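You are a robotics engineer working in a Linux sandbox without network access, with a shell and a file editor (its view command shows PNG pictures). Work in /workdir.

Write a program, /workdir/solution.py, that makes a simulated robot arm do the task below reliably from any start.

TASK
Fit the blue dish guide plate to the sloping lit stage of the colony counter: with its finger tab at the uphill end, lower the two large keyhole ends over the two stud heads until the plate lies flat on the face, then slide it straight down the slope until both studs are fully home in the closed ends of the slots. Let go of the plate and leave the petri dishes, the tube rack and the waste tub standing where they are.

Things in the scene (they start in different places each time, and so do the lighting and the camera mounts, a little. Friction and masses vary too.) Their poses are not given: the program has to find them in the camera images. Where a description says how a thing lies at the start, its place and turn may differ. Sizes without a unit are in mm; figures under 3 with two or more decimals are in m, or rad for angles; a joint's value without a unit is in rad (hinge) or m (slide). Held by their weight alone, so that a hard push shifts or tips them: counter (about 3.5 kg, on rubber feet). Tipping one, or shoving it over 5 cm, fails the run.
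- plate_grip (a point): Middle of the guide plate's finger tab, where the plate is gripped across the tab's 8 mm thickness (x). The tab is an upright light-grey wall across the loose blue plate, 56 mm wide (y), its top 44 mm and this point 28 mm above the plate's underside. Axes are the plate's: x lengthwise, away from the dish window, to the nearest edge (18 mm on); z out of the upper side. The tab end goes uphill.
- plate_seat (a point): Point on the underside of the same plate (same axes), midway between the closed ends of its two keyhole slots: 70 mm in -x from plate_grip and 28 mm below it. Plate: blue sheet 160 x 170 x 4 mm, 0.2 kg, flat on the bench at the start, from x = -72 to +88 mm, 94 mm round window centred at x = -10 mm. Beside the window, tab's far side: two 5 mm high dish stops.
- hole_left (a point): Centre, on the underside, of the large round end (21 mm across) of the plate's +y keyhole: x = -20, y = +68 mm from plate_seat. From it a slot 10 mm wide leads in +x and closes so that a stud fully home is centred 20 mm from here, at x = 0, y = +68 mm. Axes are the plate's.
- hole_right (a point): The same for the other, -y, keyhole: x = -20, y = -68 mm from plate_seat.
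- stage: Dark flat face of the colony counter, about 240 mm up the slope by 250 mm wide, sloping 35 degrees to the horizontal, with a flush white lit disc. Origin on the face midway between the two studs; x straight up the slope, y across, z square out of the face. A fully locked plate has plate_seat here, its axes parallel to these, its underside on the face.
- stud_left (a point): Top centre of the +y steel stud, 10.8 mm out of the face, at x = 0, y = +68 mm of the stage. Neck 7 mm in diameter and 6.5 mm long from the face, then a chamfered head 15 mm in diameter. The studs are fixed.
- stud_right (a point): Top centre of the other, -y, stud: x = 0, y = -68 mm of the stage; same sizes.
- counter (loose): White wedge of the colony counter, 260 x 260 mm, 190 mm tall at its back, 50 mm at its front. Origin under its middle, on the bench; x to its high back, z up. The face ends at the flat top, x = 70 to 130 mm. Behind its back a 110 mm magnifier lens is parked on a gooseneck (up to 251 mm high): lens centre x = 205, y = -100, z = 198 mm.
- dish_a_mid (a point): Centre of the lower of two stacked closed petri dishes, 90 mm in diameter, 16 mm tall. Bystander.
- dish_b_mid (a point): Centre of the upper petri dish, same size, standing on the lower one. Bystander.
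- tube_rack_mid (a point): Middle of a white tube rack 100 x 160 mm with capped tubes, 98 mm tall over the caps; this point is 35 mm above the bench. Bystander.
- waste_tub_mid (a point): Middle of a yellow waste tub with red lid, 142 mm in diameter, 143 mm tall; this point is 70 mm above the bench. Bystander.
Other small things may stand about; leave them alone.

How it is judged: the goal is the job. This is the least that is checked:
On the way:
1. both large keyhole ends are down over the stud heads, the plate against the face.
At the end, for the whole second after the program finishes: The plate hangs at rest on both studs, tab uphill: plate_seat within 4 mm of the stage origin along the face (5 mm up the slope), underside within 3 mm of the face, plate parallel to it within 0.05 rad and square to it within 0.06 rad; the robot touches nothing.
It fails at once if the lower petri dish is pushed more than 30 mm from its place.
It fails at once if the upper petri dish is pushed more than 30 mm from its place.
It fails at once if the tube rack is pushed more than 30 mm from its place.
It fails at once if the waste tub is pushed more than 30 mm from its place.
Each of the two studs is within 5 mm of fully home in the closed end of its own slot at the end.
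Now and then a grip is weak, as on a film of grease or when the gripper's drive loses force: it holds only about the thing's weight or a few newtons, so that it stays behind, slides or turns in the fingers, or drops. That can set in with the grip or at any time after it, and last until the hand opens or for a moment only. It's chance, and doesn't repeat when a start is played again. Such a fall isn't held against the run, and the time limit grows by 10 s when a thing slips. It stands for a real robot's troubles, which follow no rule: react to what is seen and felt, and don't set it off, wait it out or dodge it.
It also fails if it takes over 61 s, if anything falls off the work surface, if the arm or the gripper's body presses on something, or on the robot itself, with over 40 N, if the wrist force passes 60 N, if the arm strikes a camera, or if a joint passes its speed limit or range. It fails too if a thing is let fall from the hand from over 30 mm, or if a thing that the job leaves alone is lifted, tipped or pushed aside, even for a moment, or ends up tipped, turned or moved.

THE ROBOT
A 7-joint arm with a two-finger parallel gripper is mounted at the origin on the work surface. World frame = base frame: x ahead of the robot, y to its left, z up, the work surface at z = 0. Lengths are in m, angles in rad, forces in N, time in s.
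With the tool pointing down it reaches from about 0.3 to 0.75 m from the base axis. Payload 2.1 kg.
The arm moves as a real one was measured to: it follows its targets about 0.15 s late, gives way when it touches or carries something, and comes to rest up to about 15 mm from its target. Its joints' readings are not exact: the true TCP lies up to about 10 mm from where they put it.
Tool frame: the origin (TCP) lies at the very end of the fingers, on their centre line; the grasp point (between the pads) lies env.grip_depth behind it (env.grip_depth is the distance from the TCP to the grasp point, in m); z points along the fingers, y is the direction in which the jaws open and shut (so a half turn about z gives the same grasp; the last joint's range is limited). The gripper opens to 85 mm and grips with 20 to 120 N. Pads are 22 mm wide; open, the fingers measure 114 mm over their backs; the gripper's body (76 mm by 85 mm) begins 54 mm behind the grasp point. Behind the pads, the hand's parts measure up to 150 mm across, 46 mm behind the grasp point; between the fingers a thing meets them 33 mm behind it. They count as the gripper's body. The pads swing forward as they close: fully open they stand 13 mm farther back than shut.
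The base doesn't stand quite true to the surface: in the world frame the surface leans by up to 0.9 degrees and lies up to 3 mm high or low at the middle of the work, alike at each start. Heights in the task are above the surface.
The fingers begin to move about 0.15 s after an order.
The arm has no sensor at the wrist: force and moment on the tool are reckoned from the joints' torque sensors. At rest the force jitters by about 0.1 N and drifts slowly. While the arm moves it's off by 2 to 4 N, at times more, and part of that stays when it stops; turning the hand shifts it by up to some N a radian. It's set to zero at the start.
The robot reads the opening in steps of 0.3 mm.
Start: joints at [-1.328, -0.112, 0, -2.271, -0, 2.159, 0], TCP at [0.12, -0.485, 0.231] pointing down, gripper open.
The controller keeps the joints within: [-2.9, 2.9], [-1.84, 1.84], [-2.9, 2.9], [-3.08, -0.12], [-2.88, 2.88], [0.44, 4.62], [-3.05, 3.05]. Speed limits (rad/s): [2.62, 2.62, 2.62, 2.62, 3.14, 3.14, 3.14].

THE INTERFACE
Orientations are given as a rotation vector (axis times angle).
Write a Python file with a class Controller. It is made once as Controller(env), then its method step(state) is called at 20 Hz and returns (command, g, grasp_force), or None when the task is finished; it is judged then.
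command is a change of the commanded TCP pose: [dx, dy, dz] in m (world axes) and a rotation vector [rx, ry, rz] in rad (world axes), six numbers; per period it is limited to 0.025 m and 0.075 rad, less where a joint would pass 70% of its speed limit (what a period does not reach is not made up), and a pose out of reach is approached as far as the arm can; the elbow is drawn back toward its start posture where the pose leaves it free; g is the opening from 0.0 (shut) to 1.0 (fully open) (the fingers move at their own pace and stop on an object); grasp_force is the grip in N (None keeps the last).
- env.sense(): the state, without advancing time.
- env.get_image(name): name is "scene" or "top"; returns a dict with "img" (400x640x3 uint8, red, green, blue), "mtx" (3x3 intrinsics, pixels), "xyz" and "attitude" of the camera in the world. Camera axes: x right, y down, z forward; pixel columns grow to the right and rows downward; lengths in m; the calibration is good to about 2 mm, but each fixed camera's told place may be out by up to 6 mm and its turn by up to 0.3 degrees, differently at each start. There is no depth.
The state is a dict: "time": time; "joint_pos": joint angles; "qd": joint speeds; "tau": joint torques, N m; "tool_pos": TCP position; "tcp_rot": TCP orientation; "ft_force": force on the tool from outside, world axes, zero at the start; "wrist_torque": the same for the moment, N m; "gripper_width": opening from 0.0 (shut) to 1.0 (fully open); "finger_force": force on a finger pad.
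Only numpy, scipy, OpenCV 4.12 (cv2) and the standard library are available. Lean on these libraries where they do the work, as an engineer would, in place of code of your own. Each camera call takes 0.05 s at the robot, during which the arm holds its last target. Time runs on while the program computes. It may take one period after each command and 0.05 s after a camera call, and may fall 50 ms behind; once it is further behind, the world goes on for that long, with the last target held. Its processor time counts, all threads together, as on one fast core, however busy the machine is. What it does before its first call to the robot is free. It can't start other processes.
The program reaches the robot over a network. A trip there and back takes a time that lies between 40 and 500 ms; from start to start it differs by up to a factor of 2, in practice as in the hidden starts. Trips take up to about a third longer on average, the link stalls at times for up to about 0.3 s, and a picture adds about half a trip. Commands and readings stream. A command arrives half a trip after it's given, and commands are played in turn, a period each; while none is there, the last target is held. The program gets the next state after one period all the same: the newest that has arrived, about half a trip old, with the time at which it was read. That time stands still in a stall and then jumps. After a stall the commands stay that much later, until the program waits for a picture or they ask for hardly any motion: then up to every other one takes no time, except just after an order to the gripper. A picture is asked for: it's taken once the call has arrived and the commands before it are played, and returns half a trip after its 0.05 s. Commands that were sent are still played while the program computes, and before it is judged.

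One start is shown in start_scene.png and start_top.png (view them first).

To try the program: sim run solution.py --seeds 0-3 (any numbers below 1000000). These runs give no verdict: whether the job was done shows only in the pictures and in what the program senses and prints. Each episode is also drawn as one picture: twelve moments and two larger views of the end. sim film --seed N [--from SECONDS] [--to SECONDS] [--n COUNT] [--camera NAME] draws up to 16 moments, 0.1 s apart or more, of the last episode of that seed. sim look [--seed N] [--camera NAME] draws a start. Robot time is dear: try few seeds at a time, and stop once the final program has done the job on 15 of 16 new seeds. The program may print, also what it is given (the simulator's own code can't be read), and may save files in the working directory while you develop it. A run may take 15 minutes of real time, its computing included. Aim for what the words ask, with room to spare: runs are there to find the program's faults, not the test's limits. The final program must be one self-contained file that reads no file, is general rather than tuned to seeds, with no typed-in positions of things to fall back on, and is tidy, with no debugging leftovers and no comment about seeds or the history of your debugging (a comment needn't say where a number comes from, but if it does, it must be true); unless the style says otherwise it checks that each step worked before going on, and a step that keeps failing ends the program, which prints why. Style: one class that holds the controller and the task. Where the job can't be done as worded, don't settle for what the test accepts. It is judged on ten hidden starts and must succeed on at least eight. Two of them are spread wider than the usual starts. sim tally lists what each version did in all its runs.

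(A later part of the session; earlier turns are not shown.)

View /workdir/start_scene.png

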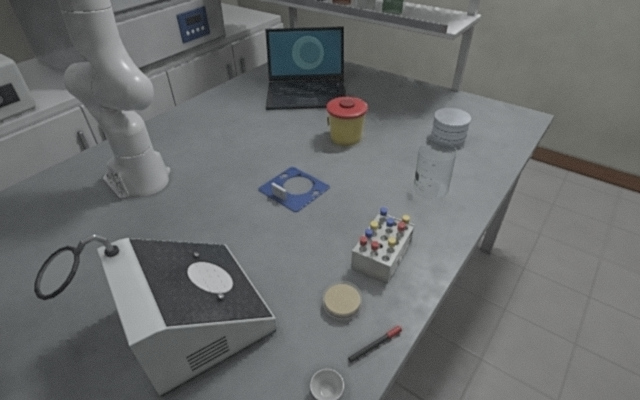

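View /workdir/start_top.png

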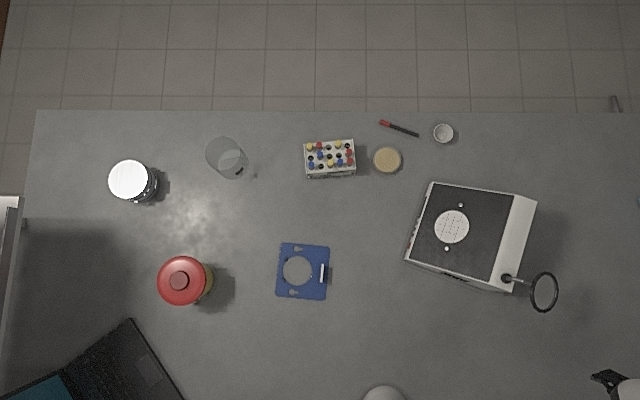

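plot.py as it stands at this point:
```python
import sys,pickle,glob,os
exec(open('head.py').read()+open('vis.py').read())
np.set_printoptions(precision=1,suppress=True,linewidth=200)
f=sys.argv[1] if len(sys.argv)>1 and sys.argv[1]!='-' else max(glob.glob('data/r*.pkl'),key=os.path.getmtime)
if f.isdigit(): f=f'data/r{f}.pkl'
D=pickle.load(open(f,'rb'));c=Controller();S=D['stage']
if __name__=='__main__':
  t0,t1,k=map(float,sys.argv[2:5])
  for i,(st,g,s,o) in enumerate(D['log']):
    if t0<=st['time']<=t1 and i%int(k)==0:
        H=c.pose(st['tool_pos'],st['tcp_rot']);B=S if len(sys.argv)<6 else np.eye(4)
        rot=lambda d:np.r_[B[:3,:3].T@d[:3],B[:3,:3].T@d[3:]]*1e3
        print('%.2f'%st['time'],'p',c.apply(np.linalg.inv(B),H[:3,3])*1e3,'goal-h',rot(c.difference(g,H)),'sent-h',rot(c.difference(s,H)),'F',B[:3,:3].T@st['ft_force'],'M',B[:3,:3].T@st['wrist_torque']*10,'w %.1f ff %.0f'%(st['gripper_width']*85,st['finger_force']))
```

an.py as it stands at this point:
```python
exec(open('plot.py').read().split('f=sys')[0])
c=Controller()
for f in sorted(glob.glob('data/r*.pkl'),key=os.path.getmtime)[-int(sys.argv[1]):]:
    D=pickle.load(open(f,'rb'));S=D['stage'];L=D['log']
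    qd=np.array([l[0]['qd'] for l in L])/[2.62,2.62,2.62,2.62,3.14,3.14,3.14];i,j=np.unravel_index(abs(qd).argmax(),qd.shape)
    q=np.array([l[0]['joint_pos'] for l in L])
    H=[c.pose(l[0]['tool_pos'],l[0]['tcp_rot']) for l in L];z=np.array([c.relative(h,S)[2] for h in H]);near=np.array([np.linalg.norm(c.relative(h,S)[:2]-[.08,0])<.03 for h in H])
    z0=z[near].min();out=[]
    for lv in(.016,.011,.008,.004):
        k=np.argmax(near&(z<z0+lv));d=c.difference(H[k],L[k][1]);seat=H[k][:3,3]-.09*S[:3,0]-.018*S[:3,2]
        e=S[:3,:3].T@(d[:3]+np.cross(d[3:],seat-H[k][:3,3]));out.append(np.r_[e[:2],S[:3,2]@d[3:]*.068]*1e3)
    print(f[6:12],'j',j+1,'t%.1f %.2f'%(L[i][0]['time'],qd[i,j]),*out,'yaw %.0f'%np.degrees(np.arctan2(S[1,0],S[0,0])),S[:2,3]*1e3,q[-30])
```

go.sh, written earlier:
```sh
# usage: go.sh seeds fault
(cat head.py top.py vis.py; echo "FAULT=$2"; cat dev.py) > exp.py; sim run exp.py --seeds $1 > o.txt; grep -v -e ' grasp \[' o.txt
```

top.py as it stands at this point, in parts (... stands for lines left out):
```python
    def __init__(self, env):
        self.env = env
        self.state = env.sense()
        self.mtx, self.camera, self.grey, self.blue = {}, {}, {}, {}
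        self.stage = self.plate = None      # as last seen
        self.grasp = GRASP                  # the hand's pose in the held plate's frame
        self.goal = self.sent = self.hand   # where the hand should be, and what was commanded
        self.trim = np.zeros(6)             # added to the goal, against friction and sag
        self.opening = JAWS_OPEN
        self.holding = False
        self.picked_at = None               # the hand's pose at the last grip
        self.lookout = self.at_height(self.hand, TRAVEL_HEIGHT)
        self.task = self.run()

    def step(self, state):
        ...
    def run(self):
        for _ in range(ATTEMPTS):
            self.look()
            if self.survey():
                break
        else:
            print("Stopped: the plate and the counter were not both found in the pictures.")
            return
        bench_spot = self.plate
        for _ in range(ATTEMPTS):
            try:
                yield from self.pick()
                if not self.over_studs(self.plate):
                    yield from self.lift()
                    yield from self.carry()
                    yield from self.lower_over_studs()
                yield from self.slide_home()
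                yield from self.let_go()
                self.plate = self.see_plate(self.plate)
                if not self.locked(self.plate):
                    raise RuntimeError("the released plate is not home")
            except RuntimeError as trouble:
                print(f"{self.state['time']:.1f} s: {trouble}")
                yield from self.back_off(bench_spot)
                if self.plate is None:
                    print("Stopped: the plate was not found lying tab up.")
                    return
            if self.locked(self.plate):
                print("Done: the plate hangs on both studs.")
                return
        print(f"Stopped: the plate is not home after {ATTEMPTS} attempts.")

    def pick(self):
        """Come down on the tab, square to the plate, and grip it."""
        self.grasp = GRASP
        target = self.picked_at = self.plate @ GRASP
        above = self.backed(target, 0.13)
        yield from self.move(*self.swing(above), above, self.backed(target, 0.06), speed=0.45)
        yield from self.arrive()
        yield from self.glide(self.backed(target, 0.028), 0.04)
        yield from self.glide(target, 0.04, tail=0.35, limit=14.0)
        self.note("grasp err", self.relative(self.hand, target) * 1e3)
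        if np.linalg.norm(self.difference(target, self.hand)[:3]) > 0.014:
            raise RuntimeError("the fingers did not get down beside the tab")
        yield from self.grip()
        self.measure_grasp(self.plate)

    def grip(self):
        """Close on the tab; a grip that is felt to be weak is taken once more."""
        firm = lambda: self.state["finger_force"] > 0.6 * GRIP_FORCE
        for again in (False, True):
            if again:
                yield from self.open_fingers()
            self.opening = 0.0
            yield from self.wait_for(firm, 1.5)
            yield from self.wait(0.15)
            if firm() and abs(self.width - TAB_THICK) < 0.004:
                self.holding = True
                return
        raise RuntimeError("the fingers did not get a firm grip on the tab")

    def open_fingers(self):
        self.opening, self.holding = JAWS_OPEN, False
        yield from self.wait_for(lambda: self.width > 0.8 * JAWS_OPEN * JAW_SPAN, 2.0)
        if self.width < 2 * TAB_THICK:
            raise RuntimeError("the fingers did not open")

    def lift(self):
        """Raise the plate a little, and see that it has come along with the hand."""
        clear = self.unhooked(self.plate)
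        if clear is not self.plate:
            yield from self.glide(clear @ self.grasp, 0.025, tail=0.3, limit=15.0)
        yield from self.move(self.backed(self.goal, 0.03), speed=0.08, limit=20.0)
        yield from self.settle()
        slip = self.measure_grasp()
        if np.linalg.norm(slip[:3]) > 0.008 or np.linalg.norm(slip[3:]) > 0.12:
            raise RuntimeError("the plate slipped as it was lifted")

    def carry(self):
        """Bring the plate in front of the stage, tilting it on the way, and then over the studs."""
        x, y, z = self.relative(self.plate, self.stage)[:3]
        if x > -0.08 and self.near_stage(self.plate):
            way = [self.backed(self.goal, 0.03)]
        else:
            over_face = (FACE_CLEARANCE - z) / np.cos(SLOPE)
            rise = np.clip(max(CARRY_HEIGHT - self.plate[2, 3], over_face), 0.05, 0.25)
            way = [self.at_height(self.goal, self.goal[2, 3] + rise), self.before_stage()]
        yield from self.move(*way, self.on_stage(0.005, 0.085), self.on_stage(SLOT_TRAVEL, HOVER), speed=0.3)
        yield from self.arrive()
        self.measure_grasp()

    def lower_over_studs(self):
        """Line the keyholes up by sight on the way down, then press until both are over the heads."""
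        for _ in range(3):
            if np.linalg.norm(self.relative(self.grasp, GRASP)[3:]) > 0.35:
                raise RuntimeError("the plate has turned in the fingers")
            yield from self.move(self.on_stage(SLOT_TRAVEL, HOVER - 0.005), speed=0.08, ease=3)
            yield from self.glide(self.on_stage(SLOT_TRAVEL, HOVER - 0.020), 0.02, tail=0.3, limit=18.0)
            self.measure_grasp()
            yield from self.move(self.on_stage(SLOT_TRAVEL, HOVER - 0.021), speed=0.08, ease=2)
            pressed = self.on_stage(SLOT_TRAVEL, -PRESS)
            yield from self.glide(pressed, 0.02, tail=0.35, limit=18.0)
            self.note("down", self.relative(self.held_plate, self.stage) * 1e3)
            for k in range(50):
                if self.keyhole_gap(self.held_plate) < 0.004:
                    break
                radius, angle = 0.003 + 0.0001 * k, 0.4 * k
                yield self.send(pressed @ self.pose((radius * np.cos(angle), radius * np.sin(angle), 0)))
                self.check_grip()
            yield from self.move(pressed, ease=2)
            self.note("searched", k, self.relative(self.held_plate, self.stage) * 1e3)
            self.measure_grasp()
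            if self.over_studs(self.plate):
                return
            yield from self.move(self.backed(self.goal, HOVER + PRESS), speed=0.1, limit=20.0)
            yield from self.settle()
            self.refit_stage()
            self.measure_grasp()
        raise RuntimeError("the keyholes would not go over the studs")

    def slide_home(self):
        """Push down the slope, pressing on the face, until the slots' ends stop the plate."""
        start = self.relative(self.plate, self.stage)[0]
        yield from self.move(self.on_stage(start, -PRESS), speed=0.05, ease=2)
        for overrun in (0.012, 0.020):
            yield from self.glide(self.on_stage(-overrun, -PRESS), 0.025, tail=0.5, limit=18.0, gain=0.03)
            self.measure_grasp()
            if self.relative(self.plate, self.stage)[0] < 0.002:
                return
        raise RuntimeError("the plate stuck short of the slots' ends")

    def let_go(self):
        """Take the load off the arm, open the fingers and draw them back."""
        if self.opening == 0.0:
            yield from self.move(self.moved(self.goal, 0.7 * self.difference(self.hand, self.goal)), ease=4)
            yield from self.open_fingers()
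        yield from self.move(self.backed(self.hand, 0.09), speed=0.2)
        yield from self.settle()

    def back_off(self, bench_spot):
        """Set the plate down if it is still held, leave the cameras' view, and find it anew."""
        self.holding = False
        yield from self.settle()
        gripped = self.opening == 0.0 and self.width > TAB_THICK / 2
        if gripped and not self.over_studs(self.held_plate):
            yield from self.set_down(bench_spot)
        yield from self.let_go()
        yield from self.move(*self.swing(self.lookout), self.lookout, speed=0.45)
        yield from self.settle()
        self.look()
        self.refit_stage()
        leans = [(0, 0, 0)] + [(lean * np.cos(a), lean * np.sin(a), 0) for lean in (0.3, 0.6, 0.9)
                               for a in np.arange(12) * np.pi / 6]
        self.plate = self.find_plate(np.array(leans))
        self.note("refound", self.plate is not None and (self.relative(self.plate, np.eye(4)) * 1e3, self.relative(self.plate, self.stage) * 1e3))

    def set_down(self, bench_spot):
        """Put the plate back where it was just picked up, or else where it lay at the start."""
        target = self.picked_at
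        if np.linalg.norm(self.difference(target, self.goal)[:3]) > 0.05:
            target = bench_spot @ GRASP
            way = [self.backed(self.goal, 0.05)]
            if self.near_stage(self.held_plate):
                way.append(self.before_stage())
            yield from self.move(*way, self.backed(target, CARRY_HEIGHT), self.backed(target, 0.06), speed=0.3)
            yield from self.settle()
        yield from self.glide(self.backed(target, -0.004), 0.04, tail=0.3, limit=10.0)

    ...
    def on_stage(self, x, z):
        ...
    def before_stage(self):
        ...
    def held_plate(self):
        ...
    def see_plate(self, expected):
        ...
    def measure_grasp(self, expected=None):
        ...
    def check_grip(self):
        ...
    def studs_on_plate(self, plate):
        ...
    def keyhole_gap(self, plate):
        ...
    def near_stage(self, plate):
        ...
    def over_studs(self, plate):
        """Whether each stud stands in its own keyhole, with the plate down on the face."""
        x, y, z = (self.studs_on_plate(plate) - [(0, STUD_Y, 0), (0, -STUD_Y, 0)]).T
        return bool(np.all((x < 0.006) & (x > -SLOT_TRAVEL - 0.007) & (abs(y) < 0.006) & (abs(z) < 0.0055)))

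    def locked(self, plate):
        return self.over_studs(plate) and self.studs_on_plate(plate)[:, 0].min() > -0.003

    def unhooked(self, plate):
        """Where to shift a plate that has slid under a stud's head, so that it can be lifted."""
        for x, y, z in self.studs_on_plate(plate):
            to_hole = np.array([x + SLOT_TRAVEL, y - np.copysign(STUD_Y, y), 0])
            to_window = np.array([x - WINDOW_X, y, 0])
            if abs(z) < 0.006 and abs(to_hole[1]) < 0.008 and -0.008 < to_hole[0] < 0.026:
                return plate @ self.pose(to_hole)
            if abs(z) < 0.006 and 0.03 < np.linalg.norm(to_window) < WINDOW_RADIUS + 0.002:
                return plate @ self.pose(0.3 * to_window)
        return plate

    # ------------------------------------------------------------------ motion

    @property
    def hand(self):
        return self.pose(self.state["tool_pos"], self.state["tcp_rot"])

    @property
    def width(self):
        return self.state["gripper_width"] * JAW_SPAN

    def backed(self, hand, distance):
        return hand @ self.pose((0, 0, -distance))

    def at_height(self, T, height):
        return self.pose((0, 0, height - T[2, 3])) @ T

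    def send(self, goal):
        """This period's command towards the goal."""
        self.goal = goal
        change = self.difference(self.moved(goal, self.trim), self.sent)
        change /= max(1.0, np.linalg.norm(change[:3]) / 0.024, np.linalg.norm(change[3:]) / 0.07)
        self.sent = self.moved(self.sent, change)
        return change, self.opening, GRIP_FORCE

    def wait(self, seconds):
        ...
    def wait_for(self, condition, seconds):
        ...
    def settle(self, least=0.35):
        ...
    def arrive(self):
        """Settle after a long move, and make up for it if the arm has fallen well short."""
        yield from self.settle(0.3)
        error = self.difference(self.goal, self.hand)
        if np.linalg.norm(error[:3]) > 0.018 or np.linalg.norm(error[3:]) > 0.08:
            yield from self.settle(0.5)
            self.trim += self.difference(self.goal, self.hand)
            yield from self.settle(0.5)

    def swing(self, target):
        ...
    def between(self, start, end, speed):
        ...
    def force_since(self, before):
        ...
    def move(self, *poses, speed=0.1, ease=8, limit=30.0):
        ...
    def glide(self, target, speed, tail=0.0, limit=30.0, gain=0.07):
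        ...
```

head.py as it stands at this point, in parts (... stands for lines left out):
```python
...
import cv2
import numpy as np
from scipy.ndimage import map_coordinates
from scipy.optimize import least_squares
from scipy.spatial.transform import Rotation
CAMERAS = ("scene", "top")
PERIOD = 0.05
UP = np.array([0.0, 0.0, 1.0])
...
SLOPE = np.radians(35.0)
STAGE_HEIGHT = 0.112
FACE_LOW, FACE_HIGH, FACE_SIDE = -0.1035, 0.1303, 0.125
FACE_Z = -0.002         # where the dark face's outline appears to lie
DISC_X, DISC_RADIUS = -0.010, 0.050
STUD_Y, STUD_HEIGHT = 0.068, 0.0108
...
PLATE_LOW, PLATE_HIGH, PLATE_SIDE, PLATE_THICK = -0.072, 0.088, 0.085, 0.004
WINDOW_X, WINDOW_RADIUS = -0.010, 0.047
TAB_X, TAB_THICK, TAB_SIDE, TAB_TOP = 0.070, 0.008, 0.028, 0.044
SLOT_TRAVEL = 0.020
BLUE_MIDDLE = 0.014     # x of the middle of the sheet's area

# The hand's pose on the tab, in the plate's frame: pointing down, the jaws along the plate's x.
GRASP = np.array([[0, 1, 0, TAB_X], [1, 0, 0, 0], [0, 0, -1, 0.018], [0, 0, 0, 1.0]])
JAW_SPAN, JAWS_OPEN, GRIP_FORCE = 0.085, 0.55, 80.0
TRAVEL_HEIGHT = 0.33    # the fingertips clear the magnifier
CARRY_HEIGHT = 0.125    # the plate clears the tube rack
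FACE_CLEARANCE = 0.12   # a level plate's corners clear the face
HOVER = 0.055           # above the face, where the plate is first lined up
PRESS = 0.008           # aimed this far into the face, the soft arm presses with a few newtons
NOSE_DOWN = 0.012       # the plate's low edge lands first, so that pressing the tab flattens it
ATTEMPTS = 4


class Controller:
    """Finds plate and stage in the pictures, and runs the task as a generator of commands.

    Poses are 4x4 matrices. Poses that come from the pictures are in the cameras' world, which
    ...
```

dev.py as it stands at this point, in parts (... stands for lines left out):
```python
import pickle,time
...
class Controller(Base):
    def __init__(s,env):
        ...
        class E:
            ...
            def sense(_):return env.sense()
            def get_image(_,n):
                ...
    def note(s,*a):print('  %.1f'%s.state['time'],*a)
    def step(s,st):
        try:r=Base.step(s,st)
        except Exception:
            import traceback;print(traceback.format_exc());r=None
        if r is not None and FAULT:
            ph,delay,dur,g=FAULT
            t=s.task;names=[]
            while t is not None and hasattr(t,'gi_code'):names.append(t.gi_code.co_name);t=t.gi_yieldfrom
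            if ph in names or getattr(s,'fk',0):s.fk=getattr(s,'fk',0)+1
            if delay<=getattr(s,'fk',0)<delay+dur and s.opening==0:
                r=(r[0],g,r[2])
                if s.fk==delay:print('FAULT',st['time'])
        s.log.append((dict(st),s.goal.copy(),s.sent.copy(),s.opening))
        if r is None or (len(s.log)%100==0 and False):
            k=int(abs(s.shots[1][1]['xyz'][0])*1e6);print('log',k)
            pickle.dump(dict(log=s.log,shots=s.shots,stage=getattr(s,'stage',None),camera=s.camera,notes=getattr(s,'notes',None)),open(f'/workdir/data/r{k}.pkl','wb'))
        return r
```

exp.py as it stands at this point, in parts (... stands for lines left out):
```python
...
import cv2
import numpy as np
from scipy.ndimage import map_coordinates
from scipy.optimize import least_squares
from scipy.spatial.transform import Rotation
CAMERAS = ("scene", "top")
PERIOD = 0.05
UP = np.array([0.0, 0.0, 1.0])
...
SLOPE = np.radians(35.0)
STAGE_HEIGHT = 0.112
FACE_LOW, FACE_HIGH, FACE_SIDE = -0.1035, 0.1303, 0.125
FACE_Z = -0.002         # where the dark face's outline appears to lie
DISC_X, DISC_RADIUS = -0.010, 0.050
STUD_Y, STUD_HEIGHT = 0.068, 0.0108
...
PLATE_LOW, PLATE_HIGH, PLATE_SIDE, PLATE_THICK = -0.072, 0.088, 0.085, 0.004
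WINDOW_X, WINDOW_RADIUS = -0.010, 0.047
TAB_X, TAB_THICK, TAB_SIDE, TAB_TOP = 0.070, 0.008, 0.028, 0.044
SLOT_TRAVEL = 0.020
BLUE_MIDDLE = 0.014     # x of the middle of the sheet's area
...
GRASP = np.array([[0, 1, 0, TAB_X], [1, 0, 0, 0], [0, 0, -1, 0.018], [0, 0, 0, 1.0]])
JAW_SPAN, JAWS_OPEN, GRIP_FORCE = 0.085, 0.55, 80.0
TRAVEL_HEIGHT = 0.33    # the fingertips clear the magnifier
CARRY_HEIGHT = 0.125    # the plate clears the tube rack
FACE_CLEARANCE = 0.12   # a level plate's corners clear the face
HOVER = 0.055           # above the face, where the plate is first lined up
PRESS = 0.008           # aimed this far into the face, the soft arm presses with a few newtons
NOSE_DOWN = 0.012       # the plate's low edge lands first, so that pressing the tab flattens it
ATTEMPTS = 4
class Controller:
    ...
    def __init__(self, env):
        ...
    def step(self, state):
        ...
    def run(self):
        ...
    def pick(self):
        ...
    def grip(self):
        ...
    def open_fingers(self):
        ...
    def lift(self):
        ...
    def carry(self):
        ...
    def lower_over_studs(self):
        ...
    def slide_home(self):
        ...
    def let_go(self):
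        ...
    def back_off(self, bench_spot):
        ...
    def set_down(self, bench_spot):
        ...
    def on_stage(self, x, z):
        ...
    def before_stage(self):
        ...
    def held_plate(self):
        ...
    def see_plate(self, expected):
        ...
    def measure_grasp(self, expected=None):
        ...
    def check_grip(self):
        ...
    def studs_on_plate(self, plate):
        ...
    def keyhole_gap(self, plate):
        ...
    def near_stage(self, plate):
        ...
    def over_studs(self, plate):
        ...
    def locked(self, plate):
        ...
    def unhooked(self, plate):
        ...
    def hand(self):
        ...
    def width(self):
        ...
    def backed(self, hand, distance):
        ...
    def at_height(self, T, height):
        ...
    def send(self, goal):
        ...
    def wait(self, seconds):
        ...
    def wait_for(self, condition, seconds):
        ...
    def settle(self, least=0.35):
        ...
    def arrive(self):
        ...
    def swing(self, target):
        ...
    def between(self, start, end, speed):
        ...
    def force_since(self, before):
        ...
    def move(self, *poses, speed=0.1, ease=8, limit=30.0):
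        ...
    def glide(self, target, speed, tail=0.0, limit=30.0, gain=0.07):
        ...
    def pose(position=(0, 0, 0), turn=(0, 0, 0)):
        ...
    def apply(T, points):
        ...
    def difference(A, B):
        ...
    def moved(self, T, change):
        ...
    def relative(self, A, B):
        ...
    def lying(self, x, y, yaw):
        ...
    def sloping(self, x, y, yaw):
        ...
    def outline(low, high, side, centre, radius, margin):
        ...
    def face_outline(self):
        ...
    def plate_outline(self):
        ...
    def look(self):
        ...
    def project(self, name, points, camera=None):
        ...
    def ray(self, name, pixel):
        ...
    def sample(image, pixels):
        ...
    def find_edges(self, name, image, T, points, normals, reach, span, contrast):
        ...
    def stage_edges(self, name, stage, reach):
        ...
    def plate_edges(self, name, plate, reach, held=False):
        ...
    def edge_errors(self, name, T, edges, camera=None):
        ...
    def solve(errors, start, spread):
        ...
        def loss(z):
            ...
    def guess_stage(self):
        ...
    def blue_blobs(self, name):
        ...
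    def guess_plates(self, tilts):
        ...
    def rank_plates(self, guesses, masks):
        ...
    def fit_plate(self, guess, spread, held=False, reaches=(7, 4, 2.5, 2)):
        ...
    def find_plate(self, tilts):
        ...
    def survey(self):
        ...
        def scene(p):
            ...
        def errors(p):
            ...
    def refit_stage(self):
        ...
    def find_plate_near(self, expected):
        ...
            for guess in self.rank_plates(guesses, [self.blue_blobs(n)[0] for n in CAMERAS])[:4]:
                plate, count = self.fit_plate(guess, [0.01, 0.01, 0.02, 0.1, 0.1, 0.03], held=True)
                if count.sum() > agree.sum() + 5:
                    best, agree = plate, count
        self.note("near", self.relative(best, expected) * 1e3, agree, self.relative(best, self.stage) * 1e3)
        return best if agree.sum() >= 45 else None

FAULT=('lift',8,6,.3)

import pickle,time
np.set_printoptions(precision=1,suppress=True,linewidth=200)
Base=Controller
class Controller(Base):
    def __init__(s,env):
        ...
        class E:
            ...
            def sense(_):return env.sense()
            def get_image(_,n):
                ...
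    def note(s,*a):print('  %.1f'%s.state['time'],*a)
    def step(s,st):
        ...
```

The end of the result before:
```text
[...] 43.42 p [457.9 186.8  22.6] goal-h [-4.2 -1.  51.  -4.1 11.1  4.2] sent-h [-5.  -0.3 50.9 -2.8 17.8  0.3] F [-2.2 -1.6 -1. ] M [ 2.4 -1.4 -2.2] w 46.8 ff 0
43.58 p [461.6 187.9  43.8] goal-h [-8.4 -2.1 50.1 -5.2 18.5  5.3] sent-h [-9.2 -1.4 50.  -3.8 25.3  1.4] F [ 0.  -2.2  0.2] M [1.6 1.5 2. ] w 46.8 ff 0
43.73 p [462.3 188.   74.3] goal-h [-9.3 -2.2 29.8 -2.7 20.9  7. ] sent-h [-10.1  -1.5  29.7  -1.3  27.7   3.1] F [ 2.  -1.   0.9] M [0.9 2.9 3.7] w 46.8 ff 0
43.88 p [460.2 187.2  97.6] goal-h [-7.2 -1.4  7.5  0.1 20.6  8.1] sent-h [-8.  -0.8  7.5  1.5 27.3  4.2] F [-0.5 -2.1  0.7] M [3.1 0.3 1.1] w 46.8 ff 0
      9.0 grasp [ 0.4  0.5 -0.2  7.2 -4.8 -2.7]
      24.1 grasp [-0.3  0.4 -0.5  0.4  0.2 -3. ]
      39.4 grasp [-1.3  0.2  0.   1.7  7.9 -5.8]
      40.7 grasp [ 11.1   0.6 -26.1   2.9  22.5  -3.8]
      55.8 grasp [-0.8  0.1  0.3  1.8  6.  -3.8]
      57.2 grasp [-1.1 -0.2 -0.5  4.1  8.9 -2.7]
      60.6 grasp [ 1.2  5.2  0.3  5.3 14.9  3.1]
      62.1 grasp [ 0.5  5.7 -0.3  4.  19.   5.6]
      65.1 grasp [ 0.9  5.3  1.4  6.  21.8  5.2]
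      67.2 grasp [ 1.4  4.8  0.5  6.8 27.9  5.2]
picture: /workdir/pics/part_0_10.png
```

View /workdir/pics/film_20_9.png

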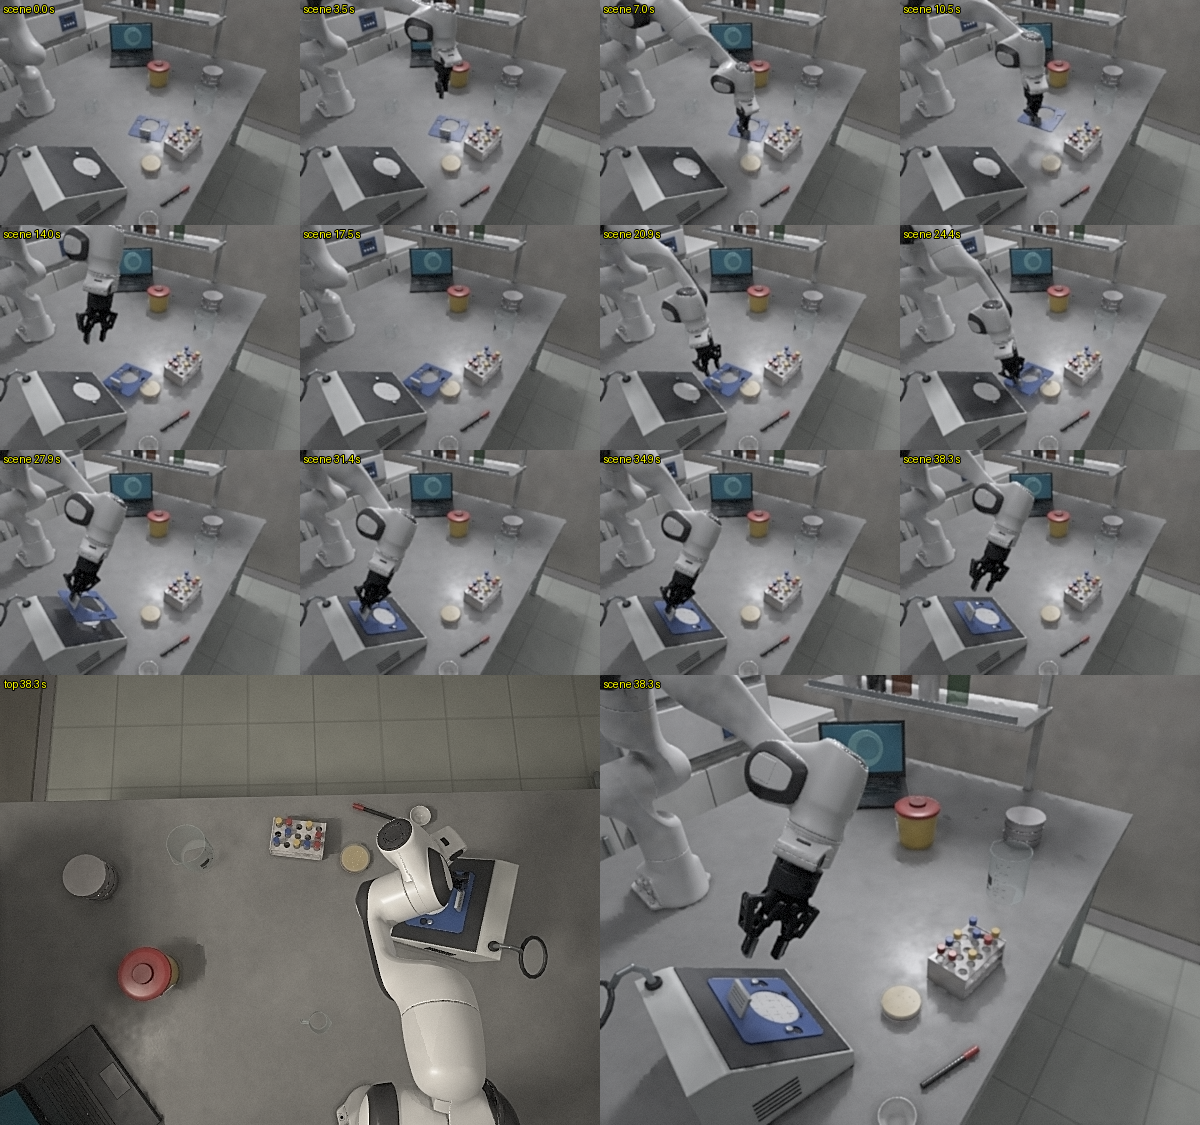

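```bash
cd /workdir; python3 - <<'E'
s=open('top.py').read()
def rep(a,b):
    global s
    assert s.count(a)==1,(a,s.count(a));s=s.replace(a,b)
rep('''        self.opening = JAWS_OPEN
''','''        self.rising = False                 # friction, and so the trim, is reversed on the way up
        self.opening = JAWS_OPEN
''')
rep("self.moved(goal, self.trim), self.sent)","self.moved(goal, -self.trim if self.rising else self.trim), self.sent)")
rep("# added to the goal, against friction and sag","# added to the goal, against the joints' friction")
rep("            self.trim += self.difference(self.goal, self.hand)\n","            self.sent = self.moved(self.sent, self.difference(self.hand, self.goal))\n")
a=s.index('        self.grasp = GRASP\n        target');b=s.index('        yield from self.arrive()\n        yield from self.glide(self.backed(target, 0.028)')
s=s[:a]+'''        self.grasp, self.trim = GRASP, np.zeros(6)
        target = self.picked_at = self.plate @ GRASP
        if np.linalg.norm(self.relative(self.hand, target)[:2]) > 0.04:
            above = self.backed(target, 0.13)
            yield from self.move(*self.swing(above), above, self.backed(target, 0.06), speed=0.45)
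        else:
            yield from self.move(self.backed(target, 0.06), speed=0.2)
'''+s[b:]
a=s.index('        yield from self.grip()');b=s.index('    def open_fingers')
s=s[:a]+'''        yield from self.grip()

    def grip(self):
        """Close on the tab and see how it sits; a grip that is felt to be weak is taken anew."""
        for _ in range(3):
            self.opening = 0.0
            yield from self.wait_for(lambda: self.firm, 1.2)
            yield from self.wait(0.15)
            if abs(self.width - TAB_THICK) > 0.004 and self.firm:
                raise RuntimeError("the fingers did not close on the tab")
            if self.firm:
                self.holding = True
                self.measure_grasp(self.plate)
                if self.firm:
                    return
            print(f"{self.state['time']:.1f} s: the grip is weak")
            yield from self.open_fingers()
        raise RuntimeError("the fingers did not get a firm grip on the tab")

'''+s[b:]
rep('''        yield from self.move(self.backed(self.goal, 0.03), speed=0.08, limit=20.0)
''','''        self.rising = True
        yield from self.move(self.backed(self.goal, 0.022), speed=0.08, limit=20.0)
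''')
rep('''            raise RuntimeError("the plate slipped as it was lifted")
''','''            raise RuntimeError("the plate slipped as it was lifted")
        if not self.firm:
            raise RuntimeError("the grip went weak as the plate was lifted")
''')
rep('''self.on_stage(SLOT_TRAVEL, HOVER), speed=0.3)
''','''self.on_stage(SLOT_TRAVEL, HOVER), speed=0.3)
        self.rising = False
''')
a=s.index('    def back_off');b=s.index('        yield from self.move(*self.swing(self.lookout)')
s=s[:a]+'''    def back_off(self, bench_spot):
        """Set the plate down if it is still held, let go of it, and find it anew."""
        self.holding = self.rising = False
        yield from self.settle()
        gripped = self.opening == 0.0 and self.width > TAB_THICK / 2
        if gripped and not self.over_studs(self.plate):
            yield from self.set_down(bench_spot)
        yield from self.let_go()
        left_at = self.plate if self.over_studs(self.plate) else self.picked_at @ np.linalg.inv(GRASP)
        if np.linalg.norm(self.relative(self.hand, left_at @ GRASP)[:2]) < 0.04:
            self.look()
            self.plate = self.find_plate_near(left_at)
            if self.plate is not None and np.all(abs(self.relative(self.plate, left_at)) < LEFT_LYING):
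                return
'''+s[b:]
rep('''        target = self.picked_at
        if np.linalg.norm(self.difference(target, self.goal)[:3]) > 0.05:
            target = bench_spot @ GRASP
''','''        target = self.picked_at
        if np.linalg.norm(self.difference(target, self.goal)[:3]) > 0.05:
            target = self.picked_at = bench_spot @ GRASP
''')
rep('''    def backed(''','''    @property
    def firm(self):
        return self.state["finger_force"] > 0.6 * GRIP_FORCE

    def backed(''')
rep('''                yield from self.back_off(bench_spot)
                if self.plate is None:
                    print("Stopped: the plate was not found lying tab up.")
                    return
''','''                try:
                    yield from self.back_off(bench_spot)
                except RuntimeError as further_trouble:
                    print(f"Stopped: {further_trouble}.")
                    return
''')
rep('''        self.note("refound"''','''        if self.plate is None:
            raise RuntimeError("the plate was not found lying tab up")
        self.note("refound"''')
open('top.py','w').write(s)
h=open('head.py').read()
h=h.replace("CARRY_HEIGHT = 0.125 ","CARRY_HEIGHT = 0.15  ").replace("ATTEMPTS = 4","LEFT_LYING = (0.02, 0.02, 0.006, 0.07, 0.07, 0.15)    # how far a plate just put down may be out\nATTEMPTS = 5")
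open('head.py','w').write(h)
d=open('dev.py').read()
d=d.replace("        if r is not None and FAULT:","""        if r is not None and FAULT and FAULT[0]=='shift':
            if s.stage is not None and not getattr(s,'fk',0):s.fk=1;s.stage=s.stage@s.pose((FAULT[1],FAULT[2],0))
        elif r is not None and FAULT:""")
open('dev.py','w').write(d)
E
sh go.sh 9 "('lift',8,6,.3)"; python3 plot.py - 7.7 9 3 w| cut -c1-120; sh go.sh 13 "('lower_over_studs',42,6,.3)"; sh go.sh 14 "('shift',.003,.006)"; sh go.sh 15 "('slide_home',2,6,.3)"
```

```text
seed 9: ran (32.07 s, 0.88 s of it while the program computed)
  peaks (forces smoothed over 0.04 s; joint_speed as a share of its limit): {'wrist_N': 19.84, 'joint_speed': 0.32}
  printed:
      7.0 grasp err [-0.9 -0.3  0.5  1.6  1.6 -0.1]
      8.1 near [-3.1  0.2 -0.5 13.4  1.5 -9.4] [54 42] [-387.2 -114.5  133.7  181.8  600.1  533.9]
    FAULT 8.575
      9.6 near [ -0.   -1.3 -20.2   4.1   1.8   1.1] [52 32] [-385.5 -111.8  132.1  183.8  590.2  530.1]
    9.6 s: the plate slipped as it was lifted
      12.9 near [-1.2  0.8 -1.1  8.4 -9.9 -5.4] [56 24] [-386.5 -112.9  132.5  181.2  587.4  538. ]
      16.0 grasp err [-0.8 -0.4  0.4  2.4  1.  -0.5]
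      16.9 near [-2.3  0.9  0.4  7.8 -3.8 -2.7] [54 32] [-388.2 -113.4  134.2  188.8  586.1  532.7]
      18.4 near [  0.    0.4  -0.5 -14.4   9.    6.3] [52 31] [-378.9 -113.2  147.1  171.9  590.4  554.2]
      21.7 near [-2.6 -0.7  1.4 -5.9 -0.3 -3.6] [69 19] [ 13.2  -2.5  55.1 -10.4   4.3 -13.7]
      23.2 near [-1.2 -0.1 -1.1 -5.7  4.5 -0.4] [66 19] [ 19.1   1.   33.1 -10.7 -10.7  -5. ]
      25.8 down [ 19.7   0.9  -1.1   3.3 -10.1   0.1]
      25.9 searched 0 [ 19.6   0.9  -1.1   3.4 -10.2   0.1]
      26.2 near [-0.1 -0.   1.9 -2.4  8.5  2.9] [65 16] [19.5  0.9  0.7  1.2 -1.8  3.2]
      28.4 near [ 0.4 -0.6  0.2 -8.3 11.7 -2.9] [63 16] [ 0.7  0.5  0.6  1.6  0.  -6.7]
      30.7 near [ 0.1 -0.  -0.2 -0.8 -2.3  3.1] [64 30] [ 0.8  0.5  0.4  0.8 -2.3 -3.6]
    Done: the plate hangs on both studs.
    log 393713
seed 9 drawn, picture: /workdir/pics/film_23_9.png
1 run
8.27 p [611.2 144.7  19.7] goal-h [ 0.3 -0.2  2.  -1.2  3.  -0.5] sent-h [ -3.   -2.6   2.  -12.   17.5  -9.1] F [-2.9  
8.42 p [611.2 144.5  19.6] goal-h [ 0.3 -0.   7.5 -0.4  3.1 -0.5] sent-h [ -3.   -2.4   7.5 -11.3  17.6  -9.1] F [-2.1  
8.57 p [611.4 143.8  19.7] goal-h [ 0.1  0.7 15.7  4.6  4.4 -1. ] sent-h [-3.3 -1.7 15.7 -6.2 18.8 -9.7] F [-2.2  2.3 -2
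8.72 p [612.  142.2  20.6] goal-h [-0.5  2.2 20.3  7.4  5.6  0.7] sent-h [-3.9 -0.2 20.3 -3.4 20.1 -8.1] F [-1.3  2.6 -4
8.88 p [613.5 141.7  28.4] goal-h [-2.1  2.8 13.9  7.4  8.7  3.8] sent-h [-5.5  0.4 13.9 -3.3 23.2 -5. ] F [ 0.1  1.9 -2
seed 13: ran (26.87 s, 0.44 s of it while the program computed)
  peaks (forces smoothed over 0.04 s; joint_speed as a share of its limit): {'wrist_N': 23.52, 'joint_speed': 0.35}
  printed:
      7.0 grasp err [-0.8  0.2  0.2  2.4 -1.3 -0.1]
      8.3 near [  3.2   1.   -0.6  17.5 -13.3 -10.5] [78 68] [-271.5 -250.4   52.6  -53.1  593.1 -222.4]
      9.6 near [ 0.1  0.3 -0.6  3.9 -2.9  3.3] [80 63] [-259.3 -249.3   61.8  -37.3  579.2 -191.6]
      12.8 near [ -6.4  -4.1   1.3 -17.6   1.8   5.8] [64 33] [  9.   -1.4  55.8 -15.3   5.6   6.1]
      14.5 near [ -0.7   0.2  -0.2 -10.4  13.3   3.7] [62 33] [ 16.3  -0.9  35.7 -29.4   6.    0.6]
    FAULT 15.1917
      17.0 down [19.1  1.8 19.2 15.1 -2.4 -0.5]
      19.6 searched 49 [19.3  2.6 19.5 30.5  4.1 -2.9]
      20.0 near [  0.4  -0.7 -18.6 -31.7  -8.4  -0.1] [64 24] [19.3  2.2  1.  -1.1 -4.1 -2.5]
      23.0 near [ 0.  -0.5 -1.  -6.2 12.3 -1.9] [64 25] [ 0.8 -1.2  0.1  7.6 -0.3 -6.3]
      25.5 near [ 0.2  0.4  0.1 -0.7  0.4  1.5] [64 40] [ 1.  -0.9  0.2  6.9  0.1 -4.7]
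    Done: the plate hangs on both studs.
    log 417630
seed 13 drawn, picture: /workdir/pics/film_24_13.png
1 run
seed 14: ran (31.27 s, 0.17 s of it while the program computed)
  peaks (forces smoothed over 0.04 s; joint_speed as a share of its limit): {'wrist_N': 12.8, 'joint_speed': 0.31}
  printed:
      6.8 grasp err [-0.9 -0.4  0.5  1.2  1.1 -0.1]
      7.8 near [ -5.7  -0.1  -1.2  26.1 -11.4  -5.4] [57 30] [-399.3 -114.   139.3  246.2  582.8  682.8]
      9.0 near [-0.8 -0.4 -1.6 13.2  3.2 -1.2] [57 28] [-389.7 -112.3  150.3  242.9  581.8  675. ]
      12.2 near [  1.2   0.3   2.3 -24.4   7.9  15.1] [66 16] [ 15.8  -2.5  55.6 -30.2  11.9  32. ]
      13.7 near [ -1.1  -1.2  -1.3 -15.6   4.9  11.7] [68 12] [ 18.3  -1.5  34.9 -14.5  -2.7  13.6]
      16.3 down [19.5  1.7  6.5  7.2 -4.5 -1.8]
      19.0 searched 49 [14.2  4.2  6.6 14.2  3.2 -9.4]
      19.3 near [ -2.1  -0.5   2.5 -15.1  27.3   4.6] [65  4] [13.9  4.4  8.8 -0.8 30.8 -7.9]
      20.9 near [  2.3   1.1  -1.7  16.3 -20.8  -7.1] [75  7] [ 18.2  13.5  51.   36.6  -1.2 -12.5]
      22.5 near [ -0.8  -0.2  -0.7  11.3 -12.6  -2.6] [73 12] [ 18.6  -0.7  33.3  13.1 -24.4  -0.5]
      25.1 down [19.2  0.6 -3.3  2.1 -7.4  1. ]
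      25.2 searched 0 [19.2  0.6 -3.3  2.1 -7.4  1. ]
      25.5 near [ 0.3 -0.2  2.  -3.7 -1.6  5.3] [64  8] [19.4  0.4 -1.4 -1.6 -9.   6.3]
      27.7 near [ 1.2  0.5  1.  -5.7  5.8 -4.3] [66  9] [-0.5  0.4 -1.3  0.8 -2.5 -2. ]
      29.9 near [-0.   0.2 -0.1  3.4  1.8 -4.6] [65 18] [-0.5  0.6 -1.4  4.2 -0.6 -6.6]
    Done: the plate hangs on both studs.
    log 414518
seed 14 drawn, picture: /workdir/pics/film_25_14.png
1 run
seed 15: ran (23.33 s, 0.22 s of it while the program computed)
  peaks (forces smoothed over 0.04 s; joint_speed as a share of its limit): {'wrist_N': 8.69, 'joint_speed': 0.38}
  printed:
      6.9 grasp err [-0.9  0.4 -0.3 -0.3  2.2 -0.4]
      8.3 near [ 3.6  0.6 -0.   0.3 -2.  -6. ] [62 60] [-237.6 -407.5   29.7  216.8  583.1  684.1]
      9.6 near [-0.1 -0.1 -1.1 -9.5  0.8 -2.3] [56 58] [-227.4 -408.6   41.7  200.5  579.4  697.2]
      13.1 near [-4.4 -0.5 -3.3 -7.2 -7.  21.7] [65 38] [ 10.9   0.3  49.5 -13.1  -9.7  21.4]
      14.6 near [-0.7  0.1 -0.3 -9.5 -0.8  7.3] [65 34] [ 19.2  -0.1  35.  -17.5 -13.7   3.9]
      17.2 down [19.8  0.3 -1.1  4.  -5.  -0.1]
      17.3 searched 0 [19.8  0.3 -1.1  4.  -5.  -0.1]
      17.6 near [ 0.4 -0.7  1.4 -9.1 -1.2  2.5] [64 25] [20.1 -0.4  0.3 -5.  -6.   2.4]
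    FAULT 17.6583
      19.8 near [  1.    0.8   3.3 -14.1   3.2  -6.8] [65 23] [ 0.9 -0.7  0.2  4.4  0.8 -4.6]
      22.0 near [ 0.2  0.1 -0.1 -1.  -2.5  0.9] [65 47] [ 1.1 -0.5  0.   3.4 -1.6 -3.7]
    Done: the plate hangs on both studs.
    log 390764
seed 15 drawn, picture: /workdir/pics/film_26_15.png
1 run
```

```bash
cd /workdir; python3 - <<'E'
s=open('top.py').read()
def rep(a,b):
    global s
    assert s.count(a)==1,(a,s.count(a));s=s.replace(a,b)
rep("abs(self.width - TAB_THICK) > 0.004 and self.firm:","abs(self.width - TAB_THICK) > 0.004:")
rep('''        clear = self.unhooked(self.plate)
        if clear is not self.plate:
            yield from self.glide(clear @ self.grasp, 0.025, tail=0.3, limit=15.0)
''','''        yield from self.unhook()
''')
rep("self.backed(self.goal, 0.022), speed=0.08","self.backed(self.goal, 0.028), speed=0.08")
a=s.index('            pressed = self.on_stage');b=s.index('            yield from self.settle()\n            self.refit_stage()')
s=s[:a]+'''            yield from self.glide(self.on_stage(SLOT_TRAVEL, -PRESS), 0.02, tail=0.35, limit=15.0)
            self.note("down", self.relative(self.held_plate, self.stage) * 1e3)
            self.measure_grasp()
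            if not self.over_studs(self.plate):
                yield from self.feel_for_studs()
            if self.over_studs(self.plate):
                return
            yield from self.unhook()
            yield from self.move(self.backed(self.hand, HOVER - 0.005), speed=0.1, limit=20.0)
'''+s[b:]
rep('''    def slide_home''','''    def feel_for_studs(self):
        """Circle ever wider, lightly on the studs' heads, until the plate sinks over them."""
        for k in range(70):
            if self.keyhole_gap(self.held_plate) < 0.005:
                break
            radius, angle = 0.005 + 0.0001 * k, 0.35 * k
            shift = self.stage[:3, :2] @ [radius * np.cos(angle), radius * np.sin(angle)]
            yield self.send(self.pose(shift) @ self.on_stage(SLOT_TRAVEL, 0.0))
            self.check_grip()
        self.note("searched", k, self.relative(self.held_plate, self.stage) * 1e3)
        yield from self.move(self.on_stage(SLOT_TRAVEL, -PRESS), ease=2)
        yield from self.settle()
        self.measure_grasp()

    def unhook(self):
        """If the plate has slid under a stud's head, shift it so that it can be lifted."""
        for x, y, z in self.studs_on_plate(self.plate):
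            to_hole = np.array([x + SLOT_TRAVEL, y - np.copysign(STUD_Y, y), 0])
            to_window = np.array([x - WINDOW_X, y, 0])
            if abs(z) < 0.006 and abs(to_hole[1]) < 0.008 and -0.008 < to_hole[0] < 0.026:
                shift = to_hole
            elif abs(z) < 0.006 and 0.03 < np.linalg.norm(to_window) < WINDOW_RADIUS + 0.002:
                shift = 0.3 * to_window
            else:
                continue
            yield from self.glide(self.plate @ self.pose(shift) @ self.grasp, 0.025, tail=0.3, limit=15.0)
            return

    def slide_home''')
a=s.index('    def unhooked');b=s.index('    # ------------------------------------------------------------------ motion')
s=s[:a]+s[b:]
rep('''            way = [self.backed(self.goal, 0.05)]
            if self.near_stage(self.held_plate):
                way.append(self.before_stage())
''','''            way = [self.before_stage()] if self.near_stage(self.held_plate) else []
            yield from self.move(self.backed(self.hand, 0.04), limit=20.0)
''')
rep('''                print("Done: the plate hangs on both studs.")
''','''                gap = 1000 * np.linalg.norm(self.relative(self.plate, self.stage)[:2])
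                print(f"Done: the plate hangs on both studs, seen {gap:.1f} mm from home.")
''')
open('top.py','w').write(s)
d=open('dev.py').read()
d=d.replace("        elif r is not None and FAULT:","        elif r is not None and FAULT and FAULT[0]!='unlock':")
d=d.replace("    def note(","""    def locked(s,p):
        s.nl=getattr(s,'nl',0)+1
        return Base.locked(s,p) and not (FAULT and FAULT[0]=='unlock' and s.nl<3)
    def note(""")
open('dev.py','w').write(d)
E
sh go.sh 14 "('shift',0,.006)"; sh go.sh 16 "('shift',-.005,-.003)"; sh go.sh 17 "('unlock',)";  sh go.sh 18 "('carry',42,6,.3)"; python3 an.py 4
```

```text
seed 14: ran (32.86 s, 0.07 s of it while the program computed)
  peaks (forces smoothed over 0.04 s; joint_speed as a share of its limit): {'wrist_N': 12.77, 'joint_speed': 0.31}
  printed:
      6.7 grasp err [-0.8 -0.4  0.5  1.2  1.1 -0.1]
      7.7 near [ -5.8  -0.3  -1.5  28.5 -12.9  -4.8] [56 29] [-396.5 -114.2  139.1  249.1  582.2  682.4]
      9.0 near [-0.4 -0.4 -1.3  8.   7.7  0.8] [58 28] [-382.8 -111.9  155.5  238.   583.2  677.9]
      12.1 near [  0.3  -0.2   1.8 -25.1   6.3  13.6] [66 16] [ 14.8  -3.1  55.1 -30.9  10.4  30.6]
      13.7 near [-0.2 -0.1 -0.7 -8.3  3.6  7.5] [69 13] [19.3 -0.3 35.5 -7.2 -4.6  9.1]
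      16.3 down [19.5  1.9  6.8  7.7 -4.6 -1.6]
      16.5 near [-1.2  0.1  2.8 -6.6 24.1  3.4] [66  6] [18.2  1.9  9.6  1.1 19.6  1.9]
      20.0 searched 69 [ 5.7  3.2 10.2 12.3  1.1 -5.5]
      20.9 near [-0.3 -0.5 -0.1 -8.2 16.1  5.3] [68  5] [ 18.1  -1.    9.    1.6  19.4 -17.1]
      22.7 near [  2.2   0.4  -1.6   1.5 -15.6  -5. ] [73  6] [ 18.4  12.7  53.8  44.5  -5.9 -23.3]
      24.2 near [-1.   0.1 -0.8  6.3 -8.6  1.4] [71 11] [ 17.4  -0.3  34.5   8.2 -18.3 -12.4]
      26.8 down [19.4  0.7 -2.2  3.1 -7.7  2.1]
      27.1 near [ 0.2  0.3  2.4 -1.   3.   1. ] [66  8] [19.6  1.   0.2  2.1 -4.7  3.2]
      29.3 near [ 0.6 -0.   0.3 -8.1  8.  -8.5] [64  9] [ 0.5  0.8 -0.1 -0.7  0.5  1. ]
      31.5 near [ 0.3  0.6  0.2  2.4 -1.  -3.7] [66 19] [ 0.8  1.4  0.1  1.7 -0.5 -2.7]
    Done: the plate hangs on both studs, seen 1.6 mm from home.
    log 414518
seed 14 drawn, picture: /workdir/pics/film_27_14.png
1 run
seed 16: stopped at 61.00 s: out of time (61.0 s, 0.28 s of it while the program computed)
  peaks (forces smoothed over 0.04 s; joint_speed as a share of its limit): {'wrist_N': 23.45, 'joint_speed': 0.32}
  printed:
      7.4 grasp err [-0.5 -0.5  0.6  2.   2.   6.5]
      8.5 near [-1.8  0.2 -0.2  6.6 -8.2 -9. ] [56 36] [-325.7 -245.8   94.6  229.5  578.3  696.4]
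      9.9 near [-0.2 -0.1 -0.2 -3.5  6.8 -5.1] [55 35] [-310.8 -242.4  112.1  224.   572.1  691.8]
      13.0 near [-2.1  0.4 -0.9  5.4 -1.2  6.4] [60 28] [14.2 -0.6 52.3 -0.1 -4.8 24.2]
      14.6 near [-0.5 -0.1  0.2  1.3 10.   5.2] [60 27] [18.  -0.1 36.2 -9.   4.3  4.7]
      17.2 down [18.9  2.   8.   8.1 -2.3 -0.7]
      17.6 near [-1.2 -0.2  1.3  4.2 19.4  1.5] [64 19] [17.6  1.8  9.3 12.1 17.6  0.8]
      19.0 searched 29 [ 20.3   2.3   2.5   6.1  -2.4 -10.6]
      20.0 near [ 0.6  0.4  0.3  7.4  4.5 -3.3] [64 19] [ 16.3   3.1  -0.2  17.    0.6 -14.5]
      22.1 near [ 1.1 -0.1 -0.1 -6.3  7.9 -5.7] [65 19] [ 5.9  1.8  0.3 11.3  0.2 -8.8]
      23.4 near [ 0.3  0.   0.1 -3.9  5.1 -0.7] [64 25] [  5.8   1.7   1.5   9.6 -19.6  -5.5]
    23.4 s: the plate stuck short of the slots' ends
      25.8 near [ 0.1  0.4 -2.1  6.2 25.7 -2.4] [65 45] [ 6.   2.1 -0.6 16.   6.1 -7.8]
      28.8 grasp err [-3.5 -1.6  0.5 18.2 -7.8  1.8]
      29.9 near [-0.2  1.2  1.2  5.5 12.9 -6.7] [65 19] [  5.8   3.3   0.6  21.5  19.1 -14.3]
      31.7 near [  0.8   1.2   0.5   3.7   4.8 -14.8] [65 19] [  5.7   3.1  -0.2  25.3   7.3 -10.4]
      33.0 near [ 0.3  0.3  1.  -0.2 11.  -8.6] [65 19] [ 5.9  2.9  0.  15.6  3.1 -8.9]
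    33.0 s: the plate stuck short of the slots' ends
      35.3 near [ 0.2 -0.2 -0.8  0.9  3.3 -0.3] [65 37] [ 6.   2.7 -0.7 16.5  6.4 -9.1]
      38.4 grasp err [-1.6 -1.7 -0.7 10.8 -8.   2.8]
      39.6 near [-0.3  1.9  0.5  1.9  4.7 -2.7] [65 19] [  5.8   4.7  -0.2  18.4  11.2 -11.8]
      41.4 near [ 0.8  0.5  1.3 -4.9 11.2 -2.2] [65 19] [ 5.9  4.6 -0.2 14.3  4.3 -7.6]
      42.7 near [-0.3  0.1  0.4 -1.7 15.1 -3.9] [65 18] [  5.5   4.6   0.1  13.6  -1.5 -10.4]
    42.7 s: the plate stuck short of the slots' ends
      45.0 near [ 0.6 -0.3 -0.5 -0.8  6.4  1.5] [65 40] [ 6.1  4.3 -0.5 12.8  4.8 -8.8]
      48.3 grasp err [-1.8 -1.8 -0.8 12.2 -6.8  0.5]
      49.4 near [-0.1  1.3  0.9  4.2  6.5 -2.7] [65 18] [  6.    5.6   0.4  17.1  11.4 -11.5]
      51.2 near [ 0.7  0.6  0.5 -4.2  5.9 -7.3] [65 18] [ 5.9  5.  -0.2 13.2  4.1 -4.5]
      52.5 near [ -0.1   0.7   0.4   7.1  15.9 -10.9] [65 19] [ 5.6  5.2 -0.4 20.7  5.2 -7.6]
    52.5 s: the plate stuck short of the slots' ends
      54.8 near [ 0.5 -0.1 -0.2 -3.8 -0.  -2.9] [65 40] [  6.    5.1  -0.5  16.8   5.2 -10.5]
      58.0 grasp err [-0.8 -0.9 -0.9  5.6 -2.3  1.5]
      59.0 near [-0.1  0.7  0.1  2.4  2.2 -1.1] [64 18] [  5.9   5.8  -0.5  19.2   7.4 -11.6]
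      60.9 near [ 0.3 -0.   0.8 -6.  14.9 -0.5] [65 19] [ 5.6  5.2 -0.6 17.2  6.8 -6.1]
seed 16 drawn, picture: /workdir/pics/film_28_16.png
1 run
seed 17: ran (33.87 s, 0.13 s of it while the program computed)
  peaks (forces smoothed over 0.04 s; joint_speed as a share of its limit): {'wrist_N': 12.87, 'joint_speed': 0.37}
  printed:
      7.7 grasp err [-0.9  0.3  0.4 -2.   2.2  1.5]
      8.9 near [  0.4   1.2  -0.7  10.6 -18.  -16.9] [55 49] [-371.1 -443.7  122.3  276.5  561.   817.1]
      10.2 near [ 0.  -0.  -0.5 -4.7  5.2  3.3] [53 46] [-356.  -442.2  139.2  274.4  559.1  855.6]
      14.0 near [-5.  -0.2  1.1 -4.2 -2.5  9.1] [64 19] [10.6  2.2 55.   5.1 -3.   9.8]
      15.6 near [ -0.6  -0.9  -0.3 -11.7   9.3   9.1] [64 26] [ 17.4  -5.3  35.7 -37.8   3.8   5.6]
      18.2 down [ 20.1  -0.4  -0.8   1.5 -10.8   0.2]
      18.4 near [-0.   0.6  1.7 -6.4  1.3  1.8] [62 19] [20.   0.3  0.9 -4.5 -9.9  2.2]
      20.6 near [ 0.5 -0.3 -0.9 -5.4  8.1 -0.1] [64 19] [ 0.8 -1.3  0.8  8.7 -0.2  0.2]
      22.8 near [ 0.3  0.1 -0.2 -7.5 -7.9 -3. ] [64 34] [ 1.1 -1.1  0.6  1.2 -8.  -2.8]
    22.8 s: the released plate is not home
      24.4 near [-0.   0.1  0.1  4.  -0.3  0.2] [63 47] [ 1.1 -1.   0.8  5.2 -8.3 -2.6]
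      27.8 grasp err [-1.4 -1.4 -0.5  9.9 -4.8 -0.1]
      28.8 near [-0.1  1.1 -0.1 -7.8 -0.1  0.8] [63 19] [ 1.   0.2  0.7 -2.6 -8.4 -1.8]
      30.3 near [ 0.2  0.7 -0.1  5.4  4.6 -1.4] [63 19] [ 0.9  0.6  0.4  6.  -1.9 -3.7]
      32.5 near [ 0.2 -0.1  0.2  0.2 -3.3 -1. ] [64 37] [ 1.1  0.5  0.6  6.3 -5.2 -4.7]
    Done: the plate hangs on both studs, seen 1.2 mm from home.
    log 421391
seed 17 drawn, picture: /workdir/pics/film_29_17.png
1 run
seed 18: ran (39.25 s, 0.43 s of it while the program computed)
  peaks (forces smoothed over 0.04 s; joint_speed as a share of its limit): {'wrist_N': 11.57, 'joint_speed': 0.3}
  printed:
      7.4 grasp err [-0.4 -0.7  0.4  4.9  3.1 -0.9]
      8.7 near [ -1.5  -0.5   0.2  -0.1   0.7 -10.5] [55 34] [-330.2 -284.8   94.7  253.   575.6  803.6]
      10.1 near [-0.4  0.  -0.6 -6.5  3.1 -9.4] [56 32] [-316.  -281.1  110.8  251.3  558.7  797.3]
    FAULT 12.1333
    12.8 s: the plate has left the fingers
      18.3 refound (array([  686.9,    21.9,    -0.6,   -10.2,   -25.4, -2266.9]), array([-239.4,  -12. ,   30. ,    7.6,  593.7,  -11.9]))
      24.4 grasp err [-0.6  0.2  0.5  1.1  1.2  7.2]
      25.3 near [ -1.9   2.    1.6  -2.4 -14.5  -8.6] [66 39] [-240.1  -10.1   32.4    2.7  579.3  -19.6]
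      26.6 near [-0.3  0.1 -0.8 -4.9 -9.   1.7] [67 40] [-226.2   -9.4   46.8    7.7  563.6   -6. ]
      29.1 near [-4.6 -0.9  0.7 -1.1  2.1 10.6] [67 30] [10.4 -0.5 53.4 -6.1 -0.7 18.6]
      30.6 near [-1.  -0.5 -1.  -4.4  5.8  3.5] [64 29] [ 16.9  -0.9  34.  -16.5   0.7   2.3]
      33.2 down [ 20.    0.4  -1.3   7.2 -10.1  -0.5]
      33.5 near [ 1.  -0.3  2.1 -3.3 -1.7  4.3] [66 23] [ 21.    0.1   0.8   3.8 -11.8   3.9]
      35.7 near [  0.9   0.3  -0.9  -1.3   9.  -11.1] [64 23] [ 1.  -1.   0.4 19.1  0.3 -8. ]
      37.9 near [ 0.1  0.6 -0.3 -3.9 -5.4 -0.2] [65 38] [ 1.1 -0.5  0.1 15.2 -5.1 -8.2]
    Done: the plate hangs on both studs, seen 1.2 mm from home.
    log 404005
seed 18 drawn, picture: /workdir/pics/film_30_18.png
1 run
390764 j 6 t3.5 0.38 [ 0.3  0.1 -0. ] [ 0.3  0.1 -0. ] [ 0.2  0.1 -0. ] [ 7.4 -0.4  0. ] yaw -131 [ 581.7 -140.9] [ 0.1  0.4 -0.2 -1.8 -0.5  1.8  0.8]
414518 j 6 t3.4 0.31 [ 0.2 -0.  -0. ] [-0.5  1.3 -0. ] [ 0.6 -1.8  0. ] [ 0.4 -1.2  0.2] yaw -105 [ 576.6 -184.7] [ 0.   0.3 -0.2 -1.9 -0.7  2.1  0.5]
421391 j 6 t3.6 0.36 [-0.2 -0.1 -0.1] [-0.  -0.1 -0. ] [ 0.  -0.2 -0. ] [ 0.2 -0.5 -0. ] yaw -120 [ 589.1 -213.2] [ 0.   0.4 -0.2 -1.8 -0.5  1.9  0.6]
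404005 j 6 t4.0 0.30 [-0.1 -0.2 -0. ] [-0.1 -0.3 -0. ] [-0.  -0.4  0. ] [ 0.1 -0.5  0. ] yaw -130 [ 560.4 -150.4] [ 0.   0.4 -0.2 -1.9 -0.5  1.9  0.8]
```

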